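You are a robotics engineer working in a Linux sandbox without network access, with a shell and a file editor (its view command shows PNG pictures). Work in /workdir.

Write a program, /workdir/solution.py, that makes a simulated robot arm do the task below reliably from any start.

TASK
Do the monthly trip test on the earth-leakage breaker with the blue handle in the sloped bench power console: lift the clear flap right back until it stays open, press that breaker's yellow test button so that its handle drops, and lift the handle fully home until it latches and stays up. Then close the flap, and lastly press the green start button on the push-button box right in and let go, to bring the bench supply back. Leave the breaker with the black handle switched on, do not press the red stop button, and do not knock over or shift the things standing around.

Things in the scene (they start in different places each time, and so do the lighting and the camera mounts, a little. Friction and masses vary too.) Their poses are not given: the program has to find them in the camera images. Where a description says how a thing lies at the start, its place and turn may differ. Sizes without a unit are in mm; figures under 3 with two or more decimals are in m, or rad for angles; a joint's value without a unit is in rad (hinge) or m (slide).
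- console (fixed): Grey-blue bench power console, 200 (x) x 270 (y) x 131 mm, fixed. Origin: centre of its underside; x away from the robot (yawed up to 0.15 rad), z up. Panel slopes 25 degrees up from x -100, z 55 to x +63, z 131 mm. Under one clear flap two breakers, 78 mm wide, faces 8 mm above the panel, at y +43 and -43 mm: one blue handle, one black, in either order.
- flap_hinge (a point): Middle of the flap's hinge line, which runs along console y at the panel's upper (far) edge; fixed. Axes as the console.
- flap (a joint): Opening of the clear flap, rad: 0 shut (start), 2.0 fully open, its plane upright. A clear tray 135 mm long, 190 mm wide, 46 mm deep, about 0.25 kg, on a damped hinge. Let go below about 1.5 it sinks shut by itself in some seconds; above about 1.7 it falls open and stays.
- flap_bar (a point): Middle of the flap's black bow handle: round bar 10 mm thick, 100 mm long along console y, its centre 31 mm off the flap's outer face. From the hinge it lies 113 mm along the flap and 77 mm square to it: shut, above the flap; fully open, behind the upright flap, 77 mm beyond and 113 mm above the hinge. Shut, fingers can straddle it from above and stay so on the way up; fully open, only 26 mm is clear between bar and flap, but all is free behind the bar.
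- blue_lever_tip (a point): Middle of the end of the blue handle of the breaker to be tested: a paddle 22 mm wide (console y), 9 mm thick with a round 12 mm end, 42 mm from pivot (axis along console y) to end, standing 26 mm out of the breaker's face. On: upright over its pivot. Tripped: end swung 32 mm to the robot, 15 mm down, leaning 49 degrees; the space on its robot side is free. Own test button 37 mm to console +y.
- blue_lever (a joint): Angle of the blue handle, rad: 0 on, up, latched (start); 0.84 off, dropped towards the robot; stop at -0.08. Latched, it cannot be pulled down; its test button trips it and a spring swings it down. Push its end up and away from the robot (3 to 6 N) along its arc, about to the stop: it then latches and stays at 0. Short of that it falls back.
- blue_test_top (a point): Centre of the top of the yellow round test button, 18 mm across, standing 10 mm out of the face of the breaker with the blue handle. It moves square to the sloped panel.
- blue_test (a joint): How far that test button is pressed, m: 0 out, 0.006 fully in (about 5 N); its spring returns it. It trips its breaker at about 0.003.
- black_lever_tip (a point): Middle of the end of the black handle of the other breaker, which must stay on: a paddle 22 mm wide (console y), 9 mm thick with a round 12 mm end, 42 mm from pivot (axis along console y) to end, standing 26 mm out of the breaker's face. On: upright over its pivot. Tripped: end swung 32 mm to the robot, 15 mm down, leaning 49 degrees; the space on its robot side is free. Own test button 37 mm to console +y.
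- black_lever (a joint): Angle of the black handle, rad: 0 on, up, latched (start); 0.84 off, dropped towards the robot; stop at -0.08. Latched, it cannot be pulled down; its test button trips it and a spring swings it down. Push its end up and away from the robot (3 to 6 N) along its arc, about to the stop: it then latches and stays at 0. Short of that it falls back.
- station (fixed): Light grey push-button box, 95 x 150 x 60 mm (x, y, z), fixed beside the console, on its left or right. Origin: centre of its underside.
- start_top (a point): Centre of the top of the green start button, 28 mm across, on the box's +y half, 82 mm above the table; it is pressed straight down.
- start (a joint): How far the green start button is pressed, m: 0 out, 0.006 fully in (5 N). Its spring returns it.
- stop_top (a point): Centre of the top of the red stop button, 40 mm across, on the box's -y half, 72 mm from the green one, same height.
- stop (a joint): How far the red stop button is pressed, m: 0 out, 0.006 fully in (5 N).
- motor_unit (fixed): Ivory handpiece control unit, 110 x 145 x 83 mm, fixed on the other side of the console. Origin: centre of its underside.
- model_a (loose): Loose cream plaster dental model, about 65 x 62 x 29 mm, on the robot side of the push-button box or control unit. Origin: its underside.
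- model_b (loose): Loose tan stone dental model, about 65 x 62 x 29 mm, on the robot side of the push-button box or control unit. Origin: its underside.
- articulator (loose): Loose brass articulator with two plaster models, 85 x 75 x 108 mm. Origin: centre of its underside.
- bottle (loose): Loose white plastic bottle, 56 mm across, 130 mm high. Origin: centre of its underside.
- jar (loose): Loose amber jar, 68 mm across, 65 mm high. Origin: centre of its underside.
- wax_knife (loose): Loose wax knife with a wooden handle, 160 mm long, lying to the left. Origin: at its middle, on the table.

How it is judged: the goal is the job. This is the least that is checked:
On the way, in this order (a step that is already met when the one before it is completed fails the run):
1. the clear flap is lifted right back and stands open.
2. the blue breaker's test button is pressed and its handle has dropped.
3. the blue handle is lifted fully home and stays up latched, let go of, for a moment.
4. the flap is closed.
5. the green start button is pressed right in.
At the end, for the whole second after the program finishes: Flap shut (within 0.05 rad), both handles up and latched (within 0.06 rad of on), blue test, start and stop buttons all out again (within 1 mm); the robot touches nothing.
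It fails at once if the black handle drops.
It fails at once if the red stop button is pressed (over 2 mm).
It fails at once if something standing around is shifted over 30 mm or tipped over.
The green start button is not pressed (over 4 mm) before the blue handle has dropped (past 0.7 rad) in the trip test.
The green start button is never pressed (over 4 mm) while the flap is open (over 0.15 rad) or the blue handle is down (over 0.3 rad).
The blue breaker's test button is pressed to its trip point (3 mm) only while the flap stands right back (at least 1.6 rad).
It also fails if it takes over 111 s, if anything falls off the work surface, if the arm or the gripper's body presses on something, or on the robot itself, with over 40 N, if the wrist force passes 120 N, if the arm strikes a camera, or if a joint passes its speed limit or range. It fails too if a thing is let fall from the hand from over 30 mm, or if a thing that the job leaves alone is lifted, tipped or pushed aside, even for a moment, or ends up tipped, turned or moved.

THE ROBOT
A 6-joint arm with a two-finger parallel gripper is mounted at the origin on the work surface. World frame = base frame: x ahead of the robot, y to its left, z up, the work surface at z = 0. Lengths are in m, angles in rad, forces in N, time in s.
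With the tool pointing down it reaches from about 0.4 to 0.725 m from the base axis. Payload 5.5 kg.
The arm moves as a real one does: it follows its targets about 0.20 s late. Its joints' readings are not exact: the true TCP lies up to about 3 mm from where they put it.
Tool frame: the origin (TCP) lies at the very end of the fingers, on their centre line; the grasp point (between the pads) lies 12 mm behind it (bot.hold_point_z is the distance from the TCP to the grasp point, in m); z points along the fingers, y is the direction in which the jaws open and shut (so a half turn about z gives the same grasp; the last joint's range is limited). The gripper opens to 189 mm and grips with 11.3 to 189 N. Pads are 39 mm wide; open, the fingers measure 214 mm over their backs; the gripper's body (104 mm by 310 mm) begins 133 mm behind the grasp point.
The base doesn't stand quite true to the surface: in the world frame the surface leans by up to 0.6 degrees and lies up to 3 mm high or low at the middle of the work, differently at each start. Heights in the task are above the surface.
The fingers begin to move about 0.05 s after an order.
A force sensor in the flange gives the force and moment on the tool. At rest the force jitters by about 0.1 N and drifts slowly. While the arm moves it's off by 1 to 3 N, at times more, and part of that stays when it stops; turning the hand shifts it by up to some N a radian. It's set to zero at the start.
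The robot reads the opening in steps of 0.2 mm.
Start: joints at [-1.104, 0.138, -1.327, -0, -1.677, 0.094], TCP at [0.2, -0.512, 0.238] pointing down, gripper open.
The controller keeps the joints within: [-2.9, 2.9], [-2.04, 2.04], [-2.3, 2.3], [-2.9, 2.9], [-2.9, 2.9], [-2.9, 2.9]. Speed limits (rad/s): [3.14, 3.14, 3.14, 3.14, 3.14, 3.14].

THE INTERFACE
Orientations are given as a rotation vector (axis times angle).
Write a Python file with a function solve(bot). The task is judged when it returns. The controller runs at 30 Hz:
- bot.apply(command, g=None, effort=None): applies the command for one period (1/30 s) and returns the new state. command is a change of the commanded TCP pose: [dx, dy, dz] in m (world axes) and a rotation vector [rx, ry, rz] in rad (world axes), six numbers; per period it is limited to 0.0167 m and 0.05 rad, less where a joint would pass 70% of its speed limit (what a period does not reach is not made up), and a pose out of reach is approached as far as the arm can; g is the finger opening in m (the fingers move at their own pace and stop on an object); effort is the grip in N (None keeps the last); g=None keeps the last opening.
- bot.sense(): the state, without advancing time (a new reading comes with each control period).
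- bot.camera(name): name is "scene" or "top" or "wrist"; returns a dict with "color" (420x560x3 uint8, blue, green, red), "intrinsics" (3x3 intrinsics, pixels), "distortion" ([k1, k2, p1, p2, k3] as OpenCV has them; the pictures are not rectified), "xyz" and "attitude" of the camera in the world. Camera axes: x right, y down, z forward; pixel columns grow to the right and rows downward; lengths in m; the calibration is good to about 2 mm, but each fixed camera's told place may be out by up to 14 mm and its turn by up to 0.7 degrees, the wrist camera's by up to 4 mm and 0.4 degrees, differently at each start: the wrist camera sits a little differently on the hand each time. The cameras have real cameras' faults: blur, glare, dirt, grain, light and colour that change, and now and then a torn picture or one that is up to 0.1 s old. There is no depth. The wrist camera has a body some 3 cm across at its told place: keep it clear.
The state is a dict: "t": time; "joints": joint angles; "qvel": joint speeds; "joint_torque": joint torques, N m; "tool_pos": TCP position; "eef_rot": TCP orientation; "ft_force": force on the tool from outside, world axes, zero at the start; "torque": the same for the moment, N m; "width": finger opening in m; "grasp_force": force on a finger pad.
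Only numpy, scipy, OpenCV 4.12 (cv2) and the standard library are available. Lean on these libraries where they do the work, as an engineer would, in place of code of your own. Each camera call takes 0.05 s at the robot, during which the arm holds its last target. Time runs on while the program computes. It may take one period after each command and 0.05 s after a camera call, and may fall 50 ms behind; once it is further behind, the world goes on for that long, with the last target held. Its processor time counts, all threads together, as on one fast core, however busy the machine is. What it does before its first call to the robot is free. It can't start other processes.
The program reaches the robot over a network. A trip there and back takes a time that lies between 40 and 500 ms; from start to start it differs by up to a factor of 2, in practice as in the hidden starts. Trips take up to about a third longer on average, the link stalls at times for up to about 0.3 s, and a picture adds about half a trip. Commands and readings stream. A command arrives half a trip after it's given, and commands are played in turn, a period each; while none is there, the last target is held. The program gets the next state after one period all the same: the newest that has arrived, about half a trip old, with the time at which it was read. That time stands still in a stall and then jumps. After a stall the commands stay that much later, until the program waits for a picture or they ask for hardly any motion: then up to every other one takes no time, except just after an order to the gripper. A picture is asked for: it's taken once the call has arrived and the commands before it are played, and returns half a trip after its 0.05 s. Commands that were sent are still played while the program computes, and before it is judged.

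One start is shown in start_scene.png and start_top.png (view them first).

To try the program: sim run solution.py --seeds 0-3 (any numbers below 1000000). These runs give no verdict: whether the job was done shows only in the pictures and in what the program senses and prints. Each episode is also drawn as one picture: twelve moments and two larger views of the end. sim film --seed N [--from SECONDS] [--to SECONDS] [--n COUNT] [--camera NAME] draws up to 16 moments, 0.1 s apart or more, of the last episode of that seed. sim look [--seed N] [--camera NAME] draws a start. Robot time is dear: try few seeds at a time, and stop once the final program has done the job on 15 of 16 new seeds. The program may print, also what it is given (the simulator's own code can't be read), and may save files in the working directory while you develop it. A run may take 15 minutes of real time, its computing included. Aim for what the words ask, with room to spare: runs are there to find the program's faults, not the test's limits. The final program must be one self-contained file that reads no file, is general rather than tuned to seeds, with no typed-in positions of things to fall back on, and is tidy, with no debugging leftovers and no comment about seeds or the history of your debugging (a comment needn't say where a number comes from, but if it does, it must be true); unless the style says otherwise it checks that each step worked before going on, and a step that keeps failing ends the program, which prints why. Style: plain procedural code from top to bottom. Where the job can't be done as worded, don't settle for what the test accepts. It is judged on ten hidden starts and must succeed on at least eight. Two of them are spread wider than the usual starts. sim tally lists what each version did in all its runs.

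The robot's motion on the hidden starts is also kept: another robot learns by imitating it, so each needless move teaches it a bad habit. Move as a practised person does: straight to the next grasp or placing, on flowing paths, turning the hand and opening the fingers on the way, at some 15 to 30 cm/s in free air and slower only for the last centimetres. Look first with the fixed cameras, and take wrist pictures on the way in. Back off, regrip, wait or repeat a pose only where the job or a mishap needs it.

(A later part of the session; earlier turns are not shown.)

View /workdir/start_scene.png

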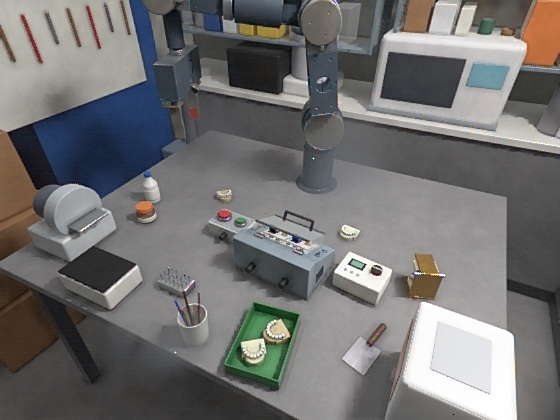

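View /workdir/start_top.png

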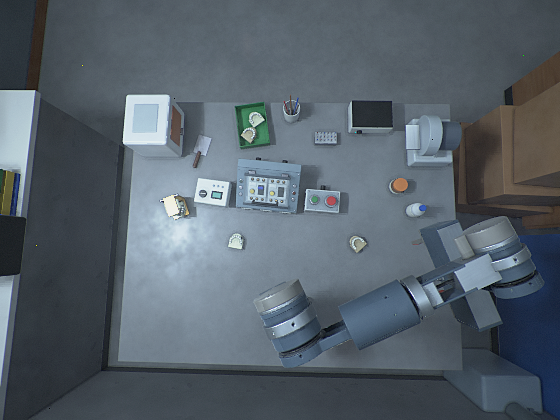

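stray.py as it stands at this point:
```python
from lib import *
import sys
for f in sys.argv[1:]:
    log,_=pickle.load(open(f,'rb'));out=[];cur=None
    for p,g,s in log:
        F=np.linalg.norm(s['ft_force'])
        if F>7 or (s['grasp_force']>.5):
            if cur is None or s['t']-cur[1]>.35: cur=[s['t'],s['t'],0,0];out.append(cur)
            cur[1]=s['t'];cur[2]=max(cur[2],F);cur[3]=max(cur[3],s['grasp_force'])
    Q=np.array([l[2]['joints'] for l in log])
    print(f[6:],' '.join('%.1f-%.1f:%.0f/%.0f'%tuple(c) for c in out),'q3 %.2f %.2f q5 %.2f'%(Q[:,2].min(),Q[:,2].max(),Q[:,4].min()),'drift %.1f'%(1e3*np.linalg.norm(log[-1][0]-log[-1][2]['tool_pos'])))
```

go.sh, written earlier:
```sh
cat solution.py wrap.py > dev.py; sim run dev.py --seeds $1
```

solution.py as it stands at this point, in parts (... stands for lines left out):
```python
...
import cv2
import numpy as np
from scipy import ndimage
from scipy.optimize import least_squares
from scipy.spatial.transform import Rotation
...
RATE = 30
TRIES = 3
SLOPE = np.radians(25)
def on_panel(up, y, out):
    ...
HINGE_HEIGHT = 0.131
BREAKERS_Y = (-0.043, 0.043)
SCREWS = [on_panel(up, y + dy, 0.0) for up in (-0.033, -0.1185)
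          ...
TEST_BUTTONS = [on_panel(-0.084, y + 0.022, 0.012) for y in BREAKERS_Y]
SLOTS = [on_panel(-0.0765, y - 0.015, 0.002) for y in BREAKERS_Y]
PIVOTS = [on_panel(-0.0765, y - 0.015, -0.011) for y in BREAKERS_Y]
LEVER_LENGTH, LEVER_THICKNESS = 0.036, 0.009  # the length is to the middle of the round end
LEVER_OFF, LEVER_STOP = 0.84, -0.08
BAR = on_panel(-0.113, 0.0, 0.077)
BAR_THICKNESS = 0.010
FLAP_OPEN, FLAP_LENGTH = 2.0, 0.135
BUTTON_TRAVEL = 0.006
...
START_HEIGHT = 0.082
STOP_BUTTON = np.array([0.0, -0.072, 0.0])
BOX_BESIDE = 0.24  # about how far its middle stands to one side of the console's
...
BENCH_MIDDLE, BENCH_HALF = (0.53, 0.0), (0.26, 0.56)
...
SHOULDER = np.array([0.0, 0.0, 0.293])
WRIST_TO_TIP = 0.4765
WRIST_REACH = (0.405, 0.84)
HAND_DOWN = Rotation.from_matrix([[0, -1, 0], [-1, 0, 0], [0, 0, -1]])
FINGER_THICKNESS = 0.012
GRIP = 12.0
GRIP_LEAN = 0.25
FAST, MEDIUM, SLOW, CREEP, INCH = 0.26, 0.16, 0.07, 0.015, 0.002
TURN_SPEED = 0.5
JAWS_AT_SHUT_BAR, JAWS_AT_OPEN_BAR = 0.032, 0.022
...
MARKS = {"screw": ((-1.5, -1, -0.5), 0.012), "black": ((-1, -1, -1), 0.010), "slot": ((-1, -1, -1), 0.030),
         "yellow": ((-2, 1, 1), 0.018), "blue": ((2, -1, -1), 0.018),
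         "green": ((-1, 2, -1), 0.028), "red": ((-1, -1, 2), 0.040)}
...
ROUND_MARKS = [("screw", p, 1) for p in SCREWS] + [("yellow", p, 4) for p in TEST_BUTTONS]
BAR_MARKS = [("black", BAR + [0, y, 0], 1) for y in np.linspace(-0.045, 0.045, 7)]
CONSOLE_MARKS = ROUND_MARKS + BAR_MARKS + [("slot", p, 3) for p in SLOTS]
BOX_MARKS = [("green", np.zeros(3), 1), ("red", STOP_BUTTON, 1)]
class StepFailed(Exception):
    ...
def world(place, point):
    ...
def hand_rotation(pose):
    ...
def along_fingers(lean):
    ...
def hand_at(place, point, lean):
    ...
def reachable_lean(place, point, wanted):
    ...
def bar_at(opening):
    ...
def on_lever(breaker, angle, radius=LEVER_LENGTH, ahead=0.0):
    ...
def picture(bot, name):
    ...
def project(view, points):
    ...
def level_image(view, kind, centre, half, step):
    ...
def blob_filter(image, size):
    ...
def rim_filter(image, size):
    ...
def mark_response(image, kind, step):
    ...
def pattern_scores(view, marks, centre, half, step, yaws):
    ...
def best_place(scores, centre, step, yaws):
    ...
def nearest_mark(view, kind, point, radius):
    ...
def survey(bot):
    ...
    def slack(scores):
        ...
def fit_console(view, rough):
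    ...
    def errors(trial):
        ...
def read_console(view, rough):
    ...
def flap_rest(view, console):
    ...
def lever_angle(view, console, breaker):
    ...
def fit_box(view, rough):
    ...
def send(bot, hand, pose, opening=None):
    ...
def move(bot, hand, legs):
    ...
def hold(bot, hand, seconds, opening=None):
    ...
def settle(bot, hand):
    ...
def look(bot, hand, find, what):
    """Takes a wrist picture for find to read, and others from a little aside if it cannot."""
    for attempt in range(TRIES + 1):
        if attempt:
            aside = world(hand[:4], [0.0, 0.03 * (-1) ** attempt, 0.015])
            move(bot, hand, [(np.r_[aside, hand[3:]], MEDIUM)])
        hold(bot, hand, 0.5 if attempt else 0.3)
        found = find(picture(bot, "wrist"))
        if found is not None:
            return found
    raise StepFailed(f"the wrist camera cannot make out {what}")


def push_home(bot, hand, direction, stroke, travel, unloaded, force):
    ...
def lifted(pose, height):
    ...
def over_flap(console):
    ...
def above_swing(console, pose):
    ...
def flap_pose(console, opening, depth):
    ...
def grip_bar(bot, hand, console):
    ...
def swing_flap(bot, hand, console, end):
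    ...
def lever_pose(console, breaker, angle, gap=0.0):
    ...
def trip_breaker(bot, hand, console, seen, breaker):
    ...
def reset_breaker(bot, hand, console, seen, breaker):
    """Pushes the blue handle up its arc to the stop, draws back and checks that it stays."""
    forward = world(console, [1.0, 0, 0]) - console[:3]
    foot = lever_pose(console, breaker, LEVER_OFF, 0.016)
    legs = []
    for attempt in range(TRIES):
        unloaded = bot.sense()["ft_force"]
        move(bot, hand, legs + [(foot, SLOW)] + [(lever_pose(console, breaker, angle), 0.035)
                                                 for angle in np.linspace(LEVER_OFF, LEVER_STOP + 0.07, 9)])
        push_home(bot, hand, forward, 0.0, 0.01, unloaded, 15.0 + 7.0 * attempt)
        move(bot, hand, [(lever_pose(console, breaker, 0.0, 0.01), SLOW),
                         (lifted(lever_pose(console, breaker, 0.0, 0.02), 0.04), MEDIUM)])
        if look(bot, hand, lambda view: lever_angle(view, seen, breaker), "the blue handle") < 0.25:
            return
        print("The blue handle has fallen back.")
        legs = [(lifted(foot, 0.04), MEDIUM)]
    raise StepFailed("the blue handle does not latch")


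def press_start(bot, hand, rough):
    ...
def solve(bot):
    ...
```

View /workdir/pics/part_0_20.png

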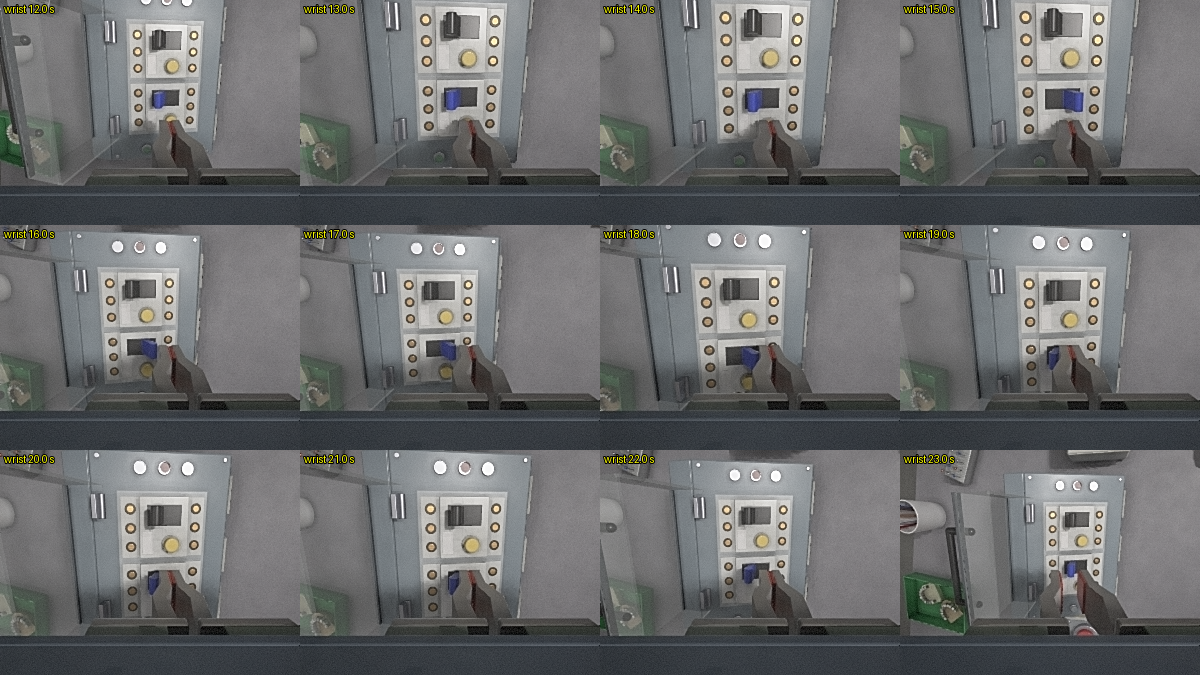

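```bash
cd /workdir; python3 - <<'E'
s=open('solution.py').read()
def rep(a,b):
    global s
    assert a in s,a
    s=s.replace(a,b)
rep('''    for attempt in range(TRIES + 1):
        if attempt:
            aside = world(hand[:4], [0.0, 0.03 * (-1) ** attempt, 0.015])
            move(bot, hand, [(np.r_[aside, hand[3:]], MEDIUM)])
        hold(bot, hand, 0.5 if attempt else 0.3)
''','''    for aside in (0.0, 0.03, -0.06, 0.03):
        if aside:
            move(bot, hand, [(np.r_[world(hand[:4], [0.0, aside, 0.015]), hand[3:]], MEDIUM)])
        hold(bot, hand, 0.5 if aside else 0.3)
''')
rep('(lever_pose(console, breaker, 0.0, 0.01), SLOW)','(lever_pose(console, breaker, 0.0, 0.012), 0.05)')
rep('''    """Pushes the blue handle up its arc to the stop, draws back and checks that it stays."""''','''    """Pushes the blue handle up its arc to the stop, draws back and checks that it stays up."""''')
open('solution.py','w').write(s)
E
cat solution.py; sh go.sh 100-107 | grep -v drawn
```

```text
"""Monthly trip test of the blue earth-leakage breaker in the bench power console.

The fixed cameras give the rough places, the wrist camera and touch the exact ones.
The jaws open along the console's x axis throughout, so the hand only ever leans.
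A place is (x, y, z, yaw). A hand pose is (x, y, z, yaw, lean), where a positive
lean points the fingers away from the robot.
"""
import cv2
import numpy as np
from scipy import ndimage
from scipy.optimize import least_squares
from scipy.spatial.transform import Rotation

cv2.setNumThreads(1)

RATE = 30
TRIES = 3
SLOPE = np.radians(25)


def on_panel(up, y, out):
    """Point from the flap hinge: up the slope, along the hinge, out of the panel."""
    return Rotation.from_euler("y", -SLOPE).apply([up, y, out])


# Console, from the middle of the flap hinge.
HINGE_HEIGHT = 0.131
BREAKERS_Y = (-0.043, 0.043)
SCREWS = [on_panel(up, y + dy, 0.0) for up in (-0.033, -0.1185)
          for y in BREAKERS_Y for dy in (-0.024, 0.0, 0.024)]
TEST_BUTTONS = [on_panel(-0.084, y + 0.022, 0.012) for y in BREAKERS_Y]
SLOTS = [on_panel(-0.0765, y - 0.015, 0.002) for y in BREAKERS_Y]
PIVOTS = [on_panel(-0.0765, y - 0.015, -0.011) for y in BREAKERS_Y]
LEVER_LENGTH, LEVER_THICKNESS = 0.036, 0.009  # the length is to the middle of the round end
LEVER_OFF, LEVER_STOP = 0.84, -0.08
BAR = on_panel(-0.113, 0.0, 0.077)
BAR_THICKNESS = 0.010
FLAP_OPEN, FLAP_LENGTH = 2.0, 0.135
BUTTON_TRAVEL = 0.006

# Push-button box, from the top of the green button.
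START_HEIGHT = 0.082
STOP_BUTTON = np.array([0.0, -0.072, 0.0])
BOX_BESIDE = 0.24  # about how far its middle stands to one side of the console's

# The part of the bench that is searched: its middle and half its size.
BENCH_MIDDLE, BENCH_HALF = (0.53, 0.0), (0.26, 0.56)

# Arm and hand. WRIST_REACH bounds the distance from the shoulder to the wrist.
SHOULDER = np.array([0.0, 0.0, 0.293])
WRIST_TO_TIP = 0.4765
WRIST_REACH = (0.405, 0.84)
HAND_DOWN = Rotation.from_matrix([[0, -1, 0], [-1, 0, 0], [0, 0, -1]])
FINGER_THICKNESS = 0.012
GRIP = 12.0
GRIP_LEAN = 0.25
FAST, MEDIUM, SLOW, CREEP, INCH = 0.26, 0.16, 0.07, 0.015, 0.002
TURN_SPEED = 0.5
JAWS_AT_SHUT_BAR, JAWS_AT_OPEN_BAR = 0.032, 0.022

# Each kind of mark: its weights on blue, green and red, and its diameter.
MARKS = {"screw": ((-1.5, -1, -0.5), 0.012), "black": ((-1, -1, -1), 0.010), "slot": ((-1, -1, -1), 0.030),
         "yellow": ((-2, 1, 1), 0.018), "blue": ((2, -1, -1), 0.018),
         "green": ((-1, 2, -1), 0.028), "red": ((-1, -1, 2), 0.040)}

# Patterns: lists of (kind of mark, point, weight).
ROUND_MARKS = [("screw", p, 1) for p in SCREWS] + [("yellow", p, 4) for p in TEST_BUTTONS]
BAR_MARKS = [("black", BAR + [0, y, 0], 1) for y in np.linspace(-0.045, 0.045, 7)]
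CONSOLE_MARKS = ROUND_MARKS + BAR_MARKS + [("slot", p, 3) for p in SLOTS]
BOX_MARKS = [("green", np.zeros(3), 1), ("red", STOP_BUTTON, 1)]


class StepFailed(Exception):
    """A step of the job could not be done."""


# ---------------------------------------------------------------- geometry

def world(place, point):
    return place[:3] + Rotation.from_euler("z", place[3]).apply(point)


def hand_rotation(pose):
    return Rotation.from_euler("ZY", [pose[3], -pose[4]]) * HAND_DOWN


def along_fingers(lean):
    return np.array([np.sin(lean), 0.0, -np.cos(lean)])


def hand_at(place, point, lean):
    return np.r_[world(place, point), place[3], lean]


def reachable_lean(place, point, wanted):
    """The lean nearest to the wanted one that neither folds nor stretches the arm too far."""
    leans = np.linspace(0.0, 0.45, 46)
    wrists = world(place, [point - WRIST_TO_TIP * along_fingers(a) for a in leans])
    reach = np.linalg.norm(wrists - SHOULDER, axis=1)
    excess = np.abs(reach - np.clip(reach, *WRIST_REACH))
    return leans[np.argmin(100 * excess + np.abs(leans - wanted))]


def bar_at(opening):
    return Rotation.from_euler("y", opening).apply(BAR)


def on_lever(breaker, angle, radius=LEVER_LENGTH, ahead=0.0):
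    return PIVOTS[breaker] + Rotation.from_euler("y", -angle).apply([ahead, 0.0, radius])


# ---------------------------------------------------------------- vision

def picture(bot, name):
    """An undistorted picture with its projection matrix."""
    shot = bot.camera(name)
    image = cv2.undistort(shot["color"], shot["intrinsics"], shot["distortion"])
    turn = Rotation.from_rotvec(shot["attitude"]).as_matrix().T
    return image.astype(np.float32), shot["intrinsics"] @ np.c_[turn, -turn @ shot["xyz"]]


def project(view, points):
    pixels = np.asarray(points) @ view[1][:, :3].T + view[1][:, 3]
    return pixels[..., :2] / pixels[..., 2:]


def level_image(view, kind, centre, half, step):
    """The picture laid on a level grid around centre, bright where it has the mark's colour."""
    cells = np.round(np.divide(half, step)).astype(int)
    grid = np.array([[0, step, centre[0] - cells[0] * step], [step, 0, centre[1] - cells[1] * step],
                     [0, 0, centre[2]], [0, 0, 1]])
    return cv2.warpPerspective(view[0], view[1] @ grid, tuple(2 * cells[::-1] + 1),
                               flags=cv2.INTER_LINEAR | cv2.WARP_INVERSE_MAP,
                               borderMode=cv2.BORDER_REPLICATE) @ np.float32(MARKS[kind][0])


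def blob_filter(image, size):
    """Responds to bright patches about size cells across."""
    return cv2.GaussianBlur(image, (0, 0), size / 3.5) - cv2.GaussianBlur(image, (0, 0), size / 1.75)


def rim_filter(image, size):
    """Responds to the rim of a bright disc size cells across, and little to what lies near it."""
    reach = round(size)
    beyond = (np.hypot(*np.mgrid[-reach:reach + 1, -reach:reach + 1]) - size / 2) / (size / 14)
    kernel = -beyond * np.exp(-beyond ** 2 / 2)
    kernel = np.where(kernel > 0, kernel / kernel[kernel > 0].sum(), -kernel / kernel[kernel < 0].sum())
    return cv2.filter2D(image, -1, kernel)


def mark_response(image, kind, step):
    """How much each cell of a level image looks like the middle of a mark."""
    size = MARKS[kind][1] / step
    if kind == "screw" and size > 5:
        # Seen from near, a screw sits in a dark well, and its head may glint.
        return rim_filter(image, size) + np.maximum(rim_filter(-image, 0.68 * size), 0.0)
    return rim_filter(image, size) if kind == "yellow" and size > 20 else blob_filter(image, size)


def pattern_scores(view, marks, centre, half, step, yaws):
    """Score, at most 1, of a pattern of marks for every yaw and grid cell around centre."""
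    margin = round(0.15 / step)
    layers = {}
    for kind, point, _ in marks:
        if (kind, point[2]) not in layers:
            image = level_image(view, kind, centre + [0, 0, point[2]], np.add(half, margin * step), step)
            layer = mark_response(image, kind, step)
            noise = ndimage.uniform_filter(np.abs(layer), round(0.15 / step)) + 0.3
            layers[kind, point[2]] = np.tanh(layer / (5 * noise))
    rows, columns = np.subtract(layer.shape, 2 * margin)
    scores = np.zeros((len(yaws), rows, columns), np.float32)
    for kind, point, weight in marks:
        shifts = np.round(Rotation.from_euler("z", yaws).apply(point) / step).astype(int) + margin
        for score, (i, j, _) in zip(scores, shifts):
            score += weight * layers[kind, point[2]][i:i + rows, j:j + columns]
    return scores / sum(weight for _, _, weight in marks)


def best_place(scores, centre, step, yaws):
    k, i, j = np.unravel_index(np.argmax(scores), scores.shape)
    offset = (np.array([i, j]) - np.array(scores.shape[1:]) // 2) * step
    return np.r_[centre[:2] + offset, centre[2], yaws[k]]


def nearest_mark(view, kind, point, radius):
    """Position and strength of the best mark within radius of point, at its height."""
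    size = MARKS[kind][1]
    step, half = size / 28, radius + 1.5 * size
    layer = mark_response(level_image(view, kind, point, (half, half), step), kind, step)
    offsets = (np.indices(layer.shape) - len(layer) // 2) * step
    layer[np.hypot(*offsets) > radius] = -np.inf
    i, j = np.unravel_index(np.argmax(layer), layer.shape)
    return point + np.r_[offsets[:, i, j], 0.0], layer[i, j]


def survey(bot):
    """Rough places of the console and the green button, from the two fixed cameras."""
    top, scene = picture(bot, "top"), picture(bot, "scene")
    step, half, yaws = 0.004, BENCH_HALF, np.arange(-0.9, 0.91, 0.05)
    box_level = np.r_[BENCH_MIDDLE, START_HEIGHT]

    def slack(scores):
        """Lets the scene camera disagree a little with the top camera."""
        return ndimage.maximum_filter(scores, (3, 15, 15))

    box_scores = [np.minimum(*(pattern_scores(view, [mark], box_level, half, step, yaws)
                               for mark in BOX_MARKS)) for view in (top, scene)]
    box = best_place(box_scores[0] + slack(box_scores[1]) + 0.2 * box_scores[1], box_level, step, yaws)

    candidates = []
    half, yaws = (0.08, 0.08), box[3] + np.arange(-0.45, 0.46, 0.05)
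    for side in (-1, 1):
        centre = world(box, STOP_BUTTON / 2 + [0.06, BOX_BESIDE * side, HINGE_HEIGHT - START_HEIGHT])
        from_top = pattern_scores(top, CONSOLE_MARKS, centre, half, step, yaws)
        from_scene = pattern_scores(scene, BAR_MARKS, centre, half, step, yaws)
        scores = 2 * from_top + slack(from_scene) + 0.2 * from_scene
        candidates.append((scores.max(), best_place(scores, centre, step, yaws)))
    return max(candidates, key=lambda c: c[0])[1], box


def fit_console(view, rough):
    """Exact place of the console from its screws and test buttons, or None."""
    step, yaws = 0.0015, rough[3] + np.arange(-0.24, 0.25, 0.02)
    scores = pattern_scores(view, CONSOLE_MARKS, rough[:3], (0.06, 0.06), step, yaws)
    place = best_place(scores, rough[:3], step, yaws)
    points = np.array([point for _, point, _ in ROUND_MARKS])
    seen = project(view, [nearest_mark(view, kind, world(place, point), 0.006)[0]
                          for kind, point, _ in ROUND_MARKS])

    def errors(trial):
        return np.r_[(project(view, world(trial, points)) - seen).ravel(), (trial[2] - HINGE_HEIGHT) / 0.006]

    fit = least_squares(errors, place, loss="cauchy", f_scale=0.8, x_scale=[1, 1, 1, 10])
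    matched = np.linalg.norm(fit.fun[:-1].reshape(-1, 2), axis=1) < 1.8
    return fit.x if matched.sum() >= 8 and abs(fit.x[2] - HINGE_HEIGHT) < 0.015 else None


def read_console(view, rough):
    """The console's place and the index of the breaker with the blue handle, or None."""
    console = fit_console(view, rough)
    if console is None:
        return None
    blueness = [nearest_mark(view, "blue", world(console, on_lever(k, 0.0)), 0.006)[1] for k in (0, 1)]
    return (console, int(np.argmax(blueness))) if max(blueness) > max(5.0, 2.5 * min(blueness)) else None


def flap_rest(view, console):
    """The end of its swing at which the flap's bar is seen, or None."""
    ends = (0.0, FLAP_OPEN)
    darkness = [min(nearest_mark(view, "black", world(console, bar_at(end) + [0, y, 0]), 0.008)[1]
                    for y in (-0.045, -0.03, -0.015)) for end in ends]
    return ends[np.argmax(darkness)] if max(darkness) > max(10.0, 2.0 * min(darkness)) else None


def lever_angle(view, console, breaker):
    """Angle at which the end of the blue handle is seen, or None."""
    angles = np.linspace(-0.1, 0.95, 22)
    blueness = [nearest_mark(view, "blue", world(console, on_lever(breaker, a)), 0.002)[1] for a in angles]
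    return angles[np.argmax(blueness)] if max(blueness) > 5.0 else None


def fit_box(view, rough):
    """Exact place of the green button, or None unless the red one is seen beside it."""
    green, green_strength = nearest_mark(view, "green", rough[:3], 0.04)
    red, red_strength = nearest_mark(view, "red", world(np.r_[green, rough[3]], STOP_BUTTON), 0.03)
    apart = np.linalg.norm(green - red)
    if min(green_strength, red_strength) < 5.0 or abs(apart + STOP_BUTTON[1]) > 0.008:
        return None
    return np.r_[green, rough[3]]


# ---------------------------------------------------------------- motion

def send(bot, hand, pose, opening=None):
    """Commands one period. hand is the commanded pose, and is updated in place."""
    turn = (hand_rotation(pose) * hand_rotation(hand).inv()).as_rotvec()
    state = bot.apply(np.r_[pose[:3] - hand[:3], turn], g=opening, effort=GRIP)
    hand[:] = pose
    return state


def move(bot, hand, legs):
    """Flows through legs of (pose, speed) or (pose, speed, jaw opening), rounding the corners."""
    poses, times, orders = [hand.copy()], [0.0], []
    for pose, speed, *opening in legs:
        change = pose - poses[-1]
        if opening:
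            orders.append((times[-1], opening[0]))
        times.append(times[-1] + max(np.linalg.norm(change[:3]) / speed,
                                     np.linalg.norm(change[3:]) / TURN_SPEED, 1e-3))
        poses.append(pose)
    window = np.hanning(15)
    ticks = np.arange(-7, np.ceil(times[-1] * RATE) + 7) / RATE
    path = np.column_stack([np.interp(ticks, times, column) for column in np.transpose(poses)])
    path = ndimage.convolve1d(path, window / window.sum(), axis=0, mode="nearest")
    for tick, pose in zip(ticks[2:], path[2:]):
        opening = orders.pop(0)[1] if orders and tick >= orders[0][0] else None
        send(bot, hand, pose, opening)


def hold(bot, hand, seconds, opening=None):
    for _ in range(round(seconds * RATE)):
        send(bot, hand, hand.copy(), opening)


def settle(bot, hand):
    """Holds the target until the arm is reported there and at rest."""
    for _ in range(3 * RATE):
        state = send(bot, hand, hand.copy())
        if np.linalg.norm(state["tool_pos"] - hand[:3]) < 0.007 and np.abs(state["qvel"]).max() < 0.04:
            return state
    raise StepFailed("the arm does not get to where it is sent")


def look(bot, hand, find, what):
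    """Takes a wrist picture for find to read, and others from a little aside if it cannot."""
    for aside in (0.0, 0.03, -0.06, 0.03):
        if aside:
            move(bot, hand, [(np.r_[world(hand[:4], [0.0, aside, 0.015]), hand[3:]], MEDIUM)])
        hold(bot, hand, 0.5 if aside else 0.3)
        found = find(picture(bot, "wrist"))
        if found is not None:
            return found
    raise StepFailed(f"the wrist camera cannot make out {what}")


def push_home(bot, hand, direction, stroke, travel, unloaded, force):
    """Pushes something to its hard stop. Returns the fingertip's position there, or None.

    Readings come late, so the hand creeps only within one stroke of the last place where
    it touched nothing, and inches on from there.
    """
    start, distance, free, touched = hand.copy(), 0.0, 0.0, False
    while distance < travel:
        distance += (CREEP if distance < free + stroke else INCH) / RATE
        state = send(bot, hand, start + np.r_[distance * direction, 0, 0])
        load = (unloaded - state["ft_force"]) @ direction
        if load > force and np.abs(state["qvel"]).max() < 0.05:
            return state["tool_pos"]
        touched = touched or state["grasp_force"] > 0.5 or load > 3.5
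        if not touched:
            free = (state["tool_pos"] - start[:3]) @ direction
    return None


# ---------------------------------------------------------------- the job

def lifted(pose, height):
    return pose + [0, 0, height, 0, 0]


def over_flap(console):
    """A hand pose in front of the open flap and above all of its swing."""
    return hand_at(console, [-0.04, 0.0, FLAP_LENGTH + 0.035], 0.2)


def above_swing(console, pose):
    """The pose moved straight up to above the flap's swing."""
    return lifted(pose, over_flap(console)[2] - pose[2])


def flap_pose(console, opening, depth):
    """The hand with the bar between its pads, depth from the fingertips."""
    bar = bar_at(opening)
    wanted = np.interp(opening, [1.2, FLAP_OPEN], [GRIP_LEAN, 0.03])
    headroom = np.interp(opening, [0.0, FLAP_OPEN], [-0.018, 0.05])  # to rise clear of the open flap
    lean = reachable_lean(console, bar + [0, 0, headroom], wanted)
    return hand_at(console, bar + depth * along_fingers(lean), lean)


def grip_bar(bot, hand, console):
    """Closes on the bar and corrects the console's place by where it is felt. False on a miss."""
    hold(bot, hand, 0.2)
    unloaded, recent = bot.sense()["ft_force"], []
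    for _ in range(2 * RATE):
        state = send(bot, hand, hand.copy(), 0.0)
        if state["grasp_force"] < 0.5:
            unloaded = state["ft_force"]
        recent = recent[-2:] + [state["width"]] if state["grasp_force"] > GRIP / 2 else []
        if len(recent) == 3 and np.ptp(recent) < 0.0005 and recent[0] < JAWS_AT_OPEN_BAR - 0.001:
            break
    across = hand_rotation(hand).apply([0, 1, 0])
    side = np.sign((state["ft_force"] - unloaded) @ across)
    offset = (state["tool_pos"] - hand[:3]) @ across + side * max(state["width"] - BAR_THICKNESS, 0.0) / 2
    if state["width"] < BAR_THICKNESS - 0.003 or abs(offset) > 0.012:
        return False
    console[:3] += offset * across
    return True


def swing_flap(bot, hand, console, end):
    """Takes the flap by its bar to the end of its swing, FLAP_OPEN or 0, and lets go."""
    to_open = end == FLAP_OPEN
    if to_open:
        start, openings = 0.0, np.linspace(0.0, FLAP_OPEN - 0.03, 30)
        # The bar rolls down the pad that lifts it, so the hand rises with it or it would bind.
        depths = np.interp(openings, [0.0, 0.9, FLAP_OPEN], [0.018, 0.011, 0.014])
        jaws_before, jaws_after = JAWS_AT_SHUT_BAR, JAWS_AT_OPEN_BAR
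    else:
        start, openings = FLAP_OPEN, np.linspace(FLAP_OPEN, 0.02, 30)
        depths = np.full(len(openings), 0.015)
        jaws_before, jaws_after = JAWS_AT_OPEN_BAR, JAWS_AT_SHUT_BAR
    for _ in range(TRIES):
        above = flap_pose(console, start, -0.012)
        legs = [] if to_open else [(over_flap(console), FAST, jaws_before), (above_swing(console, above), FAST)]
        move(bot, hand, legs + [(above, MEDIUM, jaws_before), (flap_pose(console, start, depths[0]), SLOW)])
        carried = grip_bar(bot, hand, console)
        if carried:
            move(bot, hand, [(flap_pose(console, a, depth), MEDIUM) for a, depth in zip(openings, depths)])
            state = settle(bot, hand)
            carried = state["grasp_force"] > GRIP / 2 and abs(state["width"] - BAR_THICKNESS) < 0.006
        hold(bot, hand, 0.2, jaws_after if carried else jaws_before)
        if carried:
            return
        print("The bar is not in the jaws; waiting for the flap to come to rest.")
        move(bot, hand, [(above_swing(console, hand), MEDIUM), (over_flap(console), MEDIUM, 0.1)])
        hold(bot, hand, 4.0)
        if look(bot, hand, lambda view: flap_rest(view, console), "the flap's bar") == end:
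            return
    raise StepFailed("the flap cannot be " + ("opened" if to_open else "closed"))


def lever_pose(console, breaker, angle, gap=0.0):
    """The shut fingers with their far edge on the robot side of the handle, gap short of it."""
    lean = reachable_lean(console, on_lever(breaker, LEVER_OFF) + [-0.03, 0, -0.012], 0.35)
    edge = on_lever(breaker, angle, LEVER_LENGTH - 0.007, -LEVER_THICKNESS / 2) + [-gap, -0.003, 0]
    return hand_at(console, edge - FINGER_THICKNESS * np.array([np.cos(lean), 0, np.sin(lean)]), lean)


def trip_breaker(bot, hand, console, seen, breaker):
    """Presses the test button, and ends above the robot side of the dropped handle."""
    inward = along_fingers(SLOPE)
    top = TEST_BUTTONS[breaker] + [0, 0.006, 0]  # keeps the fingers midway between the handles
    lean = reachable_lean(console, top, 0.4)
    legs = [(above_swing(console, hand), MEDIUM), (over_flap(console), FAST, 0.0)]
    for _ in range(TRIES):
        move(bot, hand, legs + [(hand_at(console, top - 0.04 * inward, lean), 0.2),
                                (hand_at(console, top - 0.007 * inward, lean), SLOW)])
        direction = world(console, inward) - console[:3]
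        bottom = push_home(bot, hand, direction, BUTTON_TRAVEL, 0.024, bot.sense()["ft_force"], 10.0)
        if bottom is not None:
            deeper = (bottom - world(console, top)) @ direction - BUTTON_TRAVEL
            console[:3] = world(console, np.clip(deeper, -0.008, 0.008) * along_fingers(GRIP_LEAN))
        move(bot, hand, [(hand_at(console, top - 0.03 * inward, lean), 0.1),
                         (lifted(lever_pose(console, breaker, LEVER_OFF, 0.02), 0.035), MEDIUM)])
        if look(bot, hand, lambda view: lever_angle(view, seen, breaker), "the blue handle") > 0.45:
            return
        print("The blue handle has not dropped.")
        legs = []
    raise StepFailed("the test button does not trip the blue breaker")


def reset_breaker(bot, hand, console, seen, breaker):
    """Pushes the blue handle up its arc to the stop, draws back and checks that it stays up."""
    forward = world(console, [1.0, 0, 0]) - console[:3]
    foot = lever_pose(console, breaker, LEVER_OFF, 0.016)
    legs = []
    for attempt in range(TRIES):
        unloaded = bot.sense()["ft_force"]
        move(bot, hand, legs + [(foot, SLOW)] + [(lever_pose(console, breaker, angle), 0.035)
                                                 for angle in np.linspace(LEVER_OFF, LEVER_STOP + 0.07, 9)])
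        push_home(bot, hand, forward, 0.0, 0.01, unloaded, 15.0 + 7.0 * attempt)
        move(bot, hand, [(lever_pose(console, breaker, 0.0, 0.012), 0.05),
                         (lifted(lever_pose(console, breaker, 0.0, 0.02), 0.04), MEDIUM)])
        if look(bot, hand, lambda view: lever_angle(view, seen, breaker), "the blue handle") < 0.25:
            return
        print("The blue handle has fallen back.")
        legs = [(lifted(foot, 0.04), MEDIUM)]
    raise StepFailed("the blue handle does not latch")


def press_start(bot, hand, rough):
    """Goes over to the push-button box, presses the green button right in and lets go."""
    up = np.array([0.0, 0.0, 1.0])
    lean = reachable_lean(rough, 0.12 * up, 0.05)
    legs = [(lifted(hand, 0.065), MEDIUM)]
    for _ in range(TRIES):
        move(bot, hand, legs + [(hand_at(rough, -0.12 * along_fingers(lean), lean), FAST, 0.06)])
        box = look(bot, hand, lambda view: fit_box(view, rough), "the start button")
        move(bot, hand, [(hand_at(box, 0.035 * up, lean), MEDIUM, 0.0), (hand_at(box, 0.009 * up, lean), SLOW)])
        bottom = push_home(bot, hand, -up, BUTTON_TRAVEL, 0.028, bot.sense()["ft_force"], 10.0)
        legs = [(hand_at(box, 0.04 * up, lean), MEDIUM)]
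        if bottom is not None and abs(box[2] - BUTTON_TRAVEL - bottom[2]) < 0.01:
            move(bot, hand, legs)
            settle(bot, hand)
            return
        print("The start button was not felt to go right in.")
    move(bot, hand, legs)
    raise StepFailed("the start button cannot be pressed right in")


def solve(bot):
    state = bot.sense()
    yaw = (Rotation.from_rotvec(state["eef_rot"]) * HAND_DOWN.inv()).as_rotvec()[2]
    hand = np.r_[state["tool_pos"], yaw, 0.0]
    try:
        rough, box = survey(bot)
        move(bot, hand, [(hand_at(rough, BAR + [0.015, -0.005, 0.085], 0.08), FAST, 0.17)])
        hold(bot, hand, 0.2)
        seen, breaker = look(bot, hand, lambda view: read_console(view, rough), "the breakers")
        console = seen.copy()  # corrected by touch from here on, while pictures are read against seen

        swing_flap(bot, hand, console, FLAP_OPEN)
        trip_breaker(bot, hand, console, seen, breaker)
        reset_breaker(bot, hand, console, seen, breaker)
        swing_flap(bot, hand, console, 0.0)

        # The fixed cameras misplace the box by about as much as they did the console.
        press_start(bot, hand, np.r_[box[:3] + console[:3] - rough[:3], console[3]])
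        print("Trip test done and bench supply restarted.")
    except StepFailed as reason:
        print(f"Stopped: {reason}.")
seed 100: ran (36.46 s, 0.34 s of it while the program computed)
  peaks (forces smoothed over 0.04 s; joint_speed as a share of its limit): {'wrist_N': 35.76, 'joint_speed': 0.51}
  printed:
    d/run_17520942.pkl
    read_cons (array([ 0.61 , -0.104,  0.13 , -0.362]), 1) | grip_bar (True, 0.9) | push_home 12.7 | lever_ang 0.6 | push_home 1.0 | lever_ang -0.05 | grip_bar (True, 0.4) | fit_box [ 0. -9.] | push_home 13.2 | Trip test done and bench supply restarted.
seed 101: ran (36.7 s, 0.28 s of it while the program computed)
  peaks (forces smoothed over 0.04 s; joint_speed as a share of its limit): {'wrist_N': 28.62, 'joint_speed': 0.46}
  printed:
    d/run_17520820.pkl
    read_cons (array([ 0.665,  0.015,  0.13 , -0.069]), 0) | grip_bar (True, 0.2) | push_home 12.8 | lever_ang 0.75 | push_home 0.7 | lever_ang 0.0 | grip_bar (True, -0.3) | fit_box [-5. -1.] | push_home 15.0 | Trip test done and bench supply restarted.
seed 102: ran (36.38 s, 0.24 s of it while the program computed)
  peaks (forces smoothed over 0.04 s; joint_speed as a share of its limit): {'wrist_N': 35.49, 'joint_speed': 0.41}
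  printed:
    d/run_17521638.pkl
    read_cons (array([ 0.57 ,  0.099,  0.126, -0.247]), 0) | grip_bar (True, 0.8) | push_home 9.2 | lever_ang 0.65 | push_home 0.4 | lever_ang -0.05 | grip_bar (True, 0.3) | fit_box [-2.  1.] | push_home 15.1 | Trip test done and bench supply restarted.
seed 103: ran (36.25 s, 0.38 s of it while the program computed)
  peaks (forces smoothed over 0.04 s; joint_speed as a share of its limit): {'wrist_N': 27.71, 'joint_speed': 0.45}
  printed:
    d/run_17521170.pkl
    read_cons (array([ 0.591, -0.111,  0.128,  0.145]), 1) | grip_bar (True, 2.0) | push_home 13.2 | lever_ang 0.65 | push_home 1.3 | lever_ang -0.05 | grip_bar (True, 0.3) | fit_box [-10.   1.] | push_home 13.9 | Trip test done and bench supply restarted.
seed 104: ran (37.44 s, 0.23 s of it while the program computed)
  peaks (forces smoothed over 0.04 s; joint_speed as a share of its limit): {'wrist_N': 26.25, 'joint_speed': 0.48}
  printed:
    d/run_17581107.pkl
    read_cons (array([ 0.599, -0.023,  0.13 , -0.019]), 1) | grip_bar (True, 0.1) | push_home 13.2 | lever_ang 0.7 | push_home 1.1 | lever_ang 0.0 | grip_bar (True, 0.4) | fit_box [1. 0.] | push_home 12.8 | Trip test done and bench supply restarted.
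seed 105: ran (36.55 s, 0.28 s of it while the program computed)
  peaks (forces smoothed over 0.04 s; joint_speed as a share of its limit): {'wrist_N': 24.01, 'joint_speed': 0.38}
  printed:
    d/run_17580495.pkl
    read_cons (array([ 0.704, -0.028,  0.133,  0.036]), 0) | grip_bar (True, 3.3) | push_home 13.6 | lever_ang 0.65 | push_home 0.2 | lever_ang 0.05 | grip_bar (True, 0.1) | fit_box [-3.  1.] | push_home 13.9 | Trip test done and bench supply restarted.
seed 106: ran (35.43 s, 0.33 s of it while the program computed)
  peaks (forces smoothed over 0.04 s; joint_speed as a share of its limit): {'wrist_N': 24.55, 'joint_speed': 0.44}
  printed:
    d/run_17584562.pkl
    read_cons (array([ 0.679, -0.005,  0.133,  0.03 ]), 1) | grip_bar (True, -1.0) | push_home 13.6 | lever_ang 0.75 | push_home 1.5 | lever_ang 0.0 | grip_bar (True, -0.2) | fit_box [ 0. -2.] | push_home 15.0 | Trip test done and bench supply restarted.
seed 107: ran (33.53 s, 0.26 s of it while the program computed)
  peaks (forces smoothed over 0.04 s; joint_speed as a share of its limit): {'wrist_N': 22.12, 'joint_speed': 0.48}
  printed:
    d/run_17587273.pkl
    read_cons (array([ 0.644, -0.082,  0.128, -0.118]), 0) | grip_bar (True, 1.2) | push_home 10.7 | lever_ang 0.7 | push_home 0.3 | lever_ang 0.0 | grip_bar (True, 0.4) | fit_box [-2. -4.] | push_home 14.8 | Trip test done and bench supply restarted.
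8 run
```

```bash
cd /workdir; python3 stray.py d/run_175*; sim run solution.py --seeds 108-115 | grep -v drawn; python3 -c "
import cv2,glob,numpy as np
I=[cv2.imread(sorted(glob.glob('pics/film_*_%d.png'%s))[-1]) for s in range(100,116)]
C=[cv2.resize(i[790:970,760:1020],None,fx=1.7,fy=1.7,interpolation=cv2.INTER_CUBIC) for i in I]
cv2.imwrite('a.png',np.vstack([np.hstack(C[i*4:i*4+4]) for i in range(4)]))
"; ls pics/film_*_105.png
```

View /workdir/a.png

```text
17520820.pkl 6.9-10.1:30/16 11.0-11.0:9/0 14.0-15.3:24/12 18.1-20.9:24/12 24.6-27.6:17/14 33.0-34.7:21/10 q3 -2.07 -0.66 q5 -1.78 drift 2.7
17520942.pkl 6.7-10.1:39/13 10.8-10.9:9/0 13.9-15.3:29/13 18.1-20.9:28/12 24.7-27.8:13/12 32.8-34.3:22/10 q3 -2.15 -0.74 q5 -1.83 drift 1.9
17521170.pkl 6.5-9.6:30/13 10.5-10.6:9/0 13.5-14.9:25/11 17.7-20.8:26/11 24.5-27.4:11/17 32.4-34.2:21/10 q3 -2.19 -0.83 q5 -1.80 drift 2.1
17521638.pkl 7.2-10.3:37/19 11.3-11.3:8/0 14.0-15.4:26/13 18.0-20.8:31/14 24.4-27.4:13/12 32.6-34.4:21/10 q3 -2.24 -0.95 q5 -1.78 drift 2.1
17580495.pkl 7.0-10.1:31/13 11.0-11.0:9/0 14.2-15.5:25/12 18.3-21.0:24/11 24.7-27.8:22/12 32.8-34.5:20/10 q3 -1.92 -0.65 q5 -1.70 drift 2.0
17581107.pkl 6.8-10.0:25/13 14.1-15.6:27/12 18.5-21.5:27/12 25.2-28.4:16/12 33.7-35.3:22/10 q3 -2.21 -0.84 q5 -1.80 drift 2.5
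17584562.pkl 6.5-9.4:25/18 10.3-10.3:7/0 13.3-14.6:23/11 17.3-20.4:37/12 24.1-26.9:16/16 31.8-33.4:19/9 q3 -2.03 -0.66 q5 -1.75 drift 1.8
17587273.pkl 6.0-8.9:30/13 9.8-9.8:7/0 12.4-13.6:23/11 16.2-18.7:23/10 22.3-25.1:15/12 30.0-31.6:19/9 q3 -2.08 -0.67 q5 -1.81 drift 2.3
seed 108: ran (36.53 s, 0.18 s of it while the program computed)
  peaks (forces smoothed over 0.04 s; joint_speed as a share of its limit): {'wrist_N': 36.11, 'joint_speed': 0.49}
  printed:
    Trip test done and bench supply restarted.
seed 109: ran (35.53 s, 0.18 s of it while the program computed)
  peaks (forces smoothed over 0.04 s; joint_speed as a share of its limit): {'wrist_N': 28.91, 'joint_speed': 0.5}
  printed:
    Trip test done and bench supply restarted.
seed 110: ran (36.92 s, 0.2 s of it while the program computed)
  peaks (forces smoothed over 0.04 s; joint_speed as a share of its limit): {'wrist_N': 30.61, 'joint_speed': 0.51}
  printed:
    Trip test done and bench supply restarted.
seed 111: ran (35.94 s, 0.16 s of it while the program computed)
  peaks (forces smoothed over 0.04 s; joint_speed as a share of its limit): {'wrist_N': 25.62, 'joint_speed': 0.43}
  printed:
    Trip test done and bench supply restarted.
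seed 112: ran (36.51 s, 0.08 s of it while the program computed)
  peaks (forces smoothed over 0.04 s; joint_speed as a share of its limit): {'wrist_N': 35.46, 'joint_speed': 0.51}
  printed:
    Trip test done and bench supply restarted.
seed 113: ran (36.34 s, 0.1 s of it while the program computed)
  peaks (forces smoothed over 0.04 s; joint_speed as a share of its limit): {'wrist_N': 35.56, 'joint_speed': 0.42}
  printed:
    Trip test done and bench supply restarted.
seed 114: ran (34.67 s, 0.12 s of it while the program computed)
  peaks (forces smoothed over 0.04 s; joint_speed as a share of its limit): {'wrist_N': 22.46, 'joint_speed': 0.47}
  printed:
    Trip test done and bench supply restarted.
seed 115: ran (36.08 s, 0.23 s of it while the program computed)
  peaks (forces smoothed over 0.04 s; joint_speed as a share of its limit): {'wrist_N': 34.49, 'joint_speed': 0.41}
  printed:
    Trip test done and bench supply restarted.
8 run
pics/film_52_105.png
```

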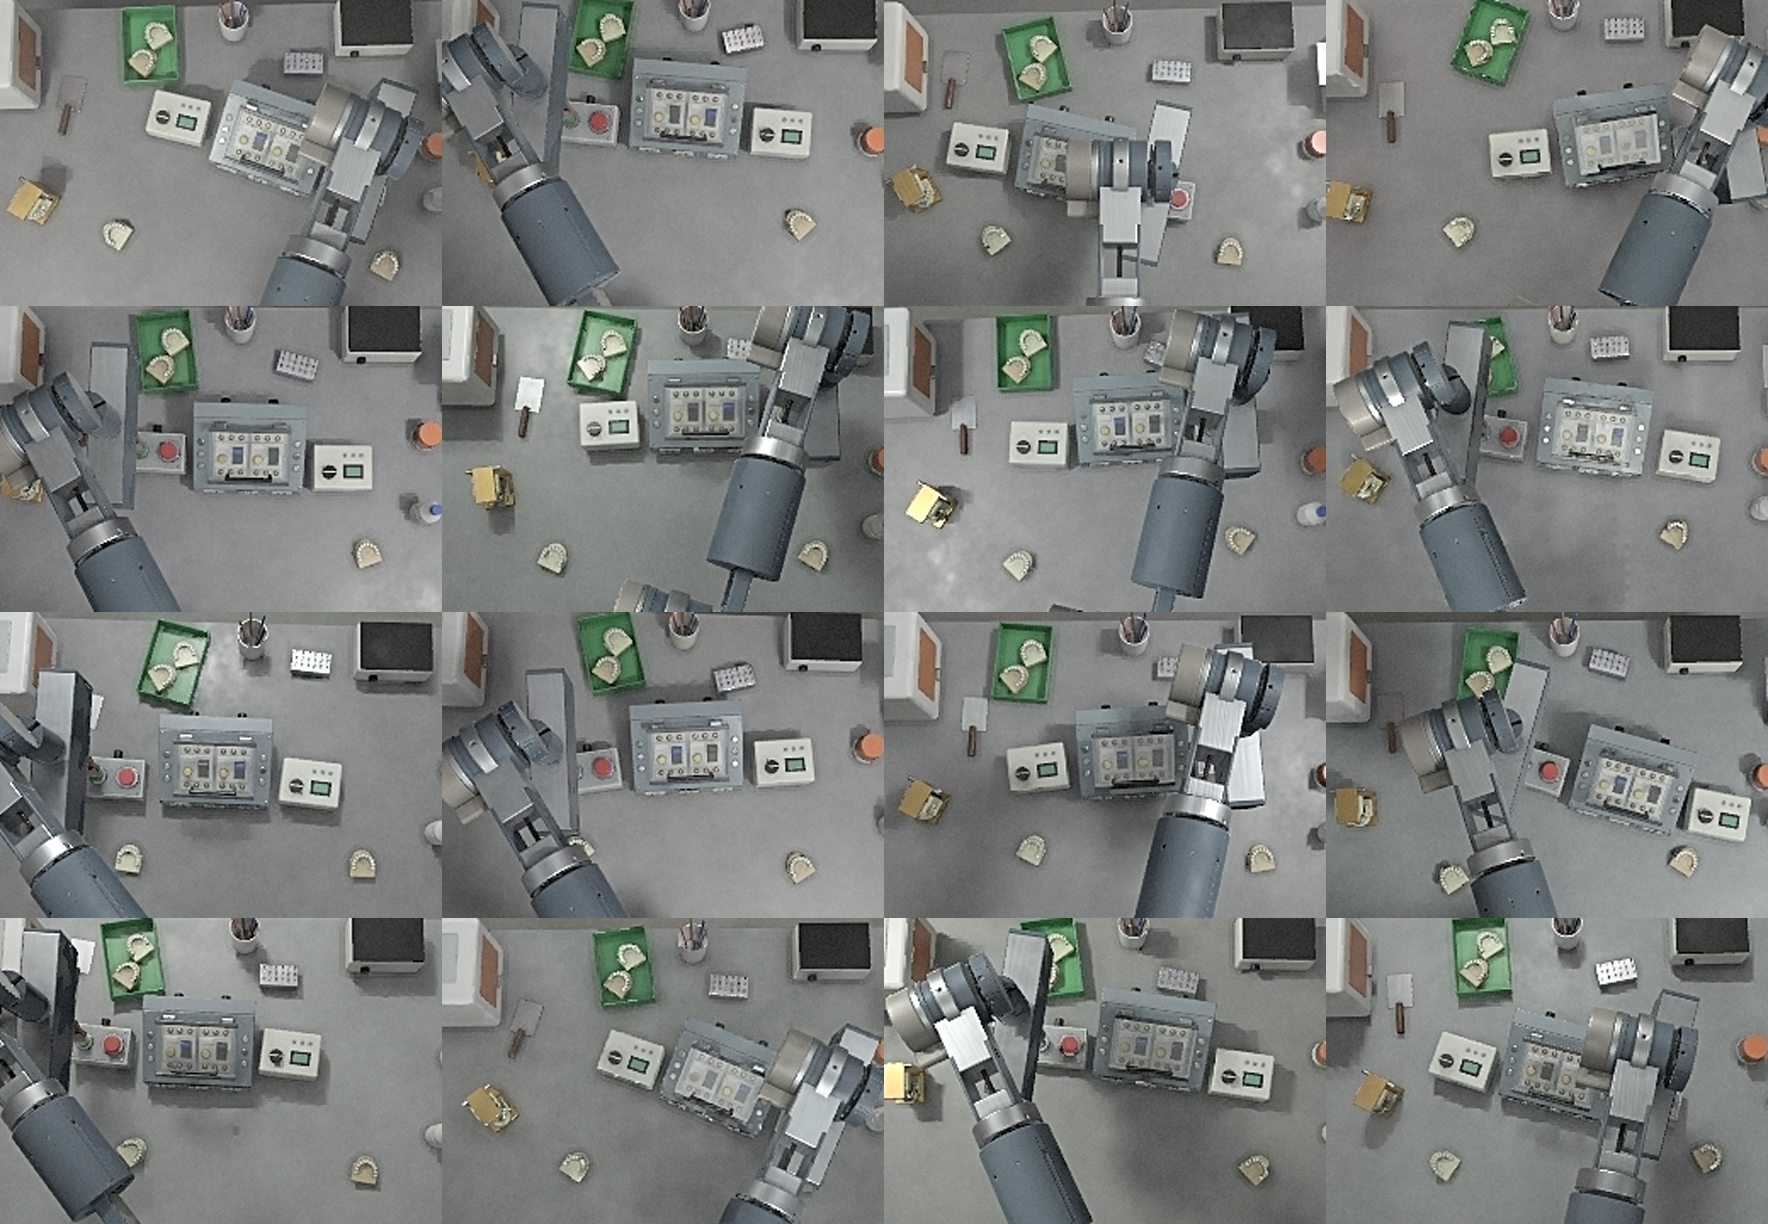

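```bash
cd /workdir; sim tally | tail -30; mkdir -p scratch; mv d lk a.png b.png go.sh $(ls *.py | grep -v '^solution.py$') scratch/; rm -rf __pycache__; ls; grep -n "print" solution.py
```

```text
version 1, probe0.py: 1 runs, on seeds 0; peak wrist force 0 N, highest fall 0 mm, largest shift of a thing to be left alone 0 mm
version 2, probe0.py: 12 runs, on seeds 0-11; peak wrist force 0 N, highest fall 0 mm, largest shift of a thing to be left alone 0 mm
version 3, probe1.py: 1 runs, on seeds 3; peak wrist force 57 N, highest fall 0 mm, largest shift of a thing to be left alone 0 mm
version 4, probe1.py: 1 runs, on seeds 3; peak wrist force 2 N, highest fall 0 mm, largest shift of a thing to be left alone 0 mm
version 5, dev.py: 1 runs, on seeds 3; peak wrist force 79 N, highest fall 0 mm, largest shift of a thing to be left alone 0 mm
version 6, dev.py: 3 runs, on seeds 0,2,6; peak wrist force 31 N, highest fall 0 mm, largest shift of a thing to be left alone 0 mm
version 7, look.py: 20 runs, on seeds 6-25; peak wrist force 3 N, highest fall 0 mm, largest shift of a thing to be left alone 0 mm
version 8, dev.py: 4 runs, on seeds 6,15,20,25; peak wrist force 36 N, highest fall 0 mm, largest shift of a thing to be left alone 0 mm
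version 9, fault.py: 1 runs, on seeds 9; peak wrist force 34 N, highest fall 0 mm, largest shift of a thing to be left alone 0 mm
version 10, dev.py: 8 runs, on seeds 100-107; peak wrist force 36 N, highest fall 0 mm, largest shift of a thing to be left alone 0 mm
version 11, solution.py as it stands: 8 runs, on seeds 108-115; peak wrist force 36 N, highest fall 0 mm, largest shift of a thing to be left alone 0 mm
pics
scratch
solution.py
start_scene.png
start_top.png
415:        print("The bar is not in the jaws; waiting for the flap to come to rest.")
448:        print("The blue handle has not dropped.")
467:        print("The blue handle has fallen back.")
487:        print("The start button was not felt to go right in.")
510:        print("Trip test done and bench supply restarted.")
512:        print(f"Stopped: {reason}.")
```

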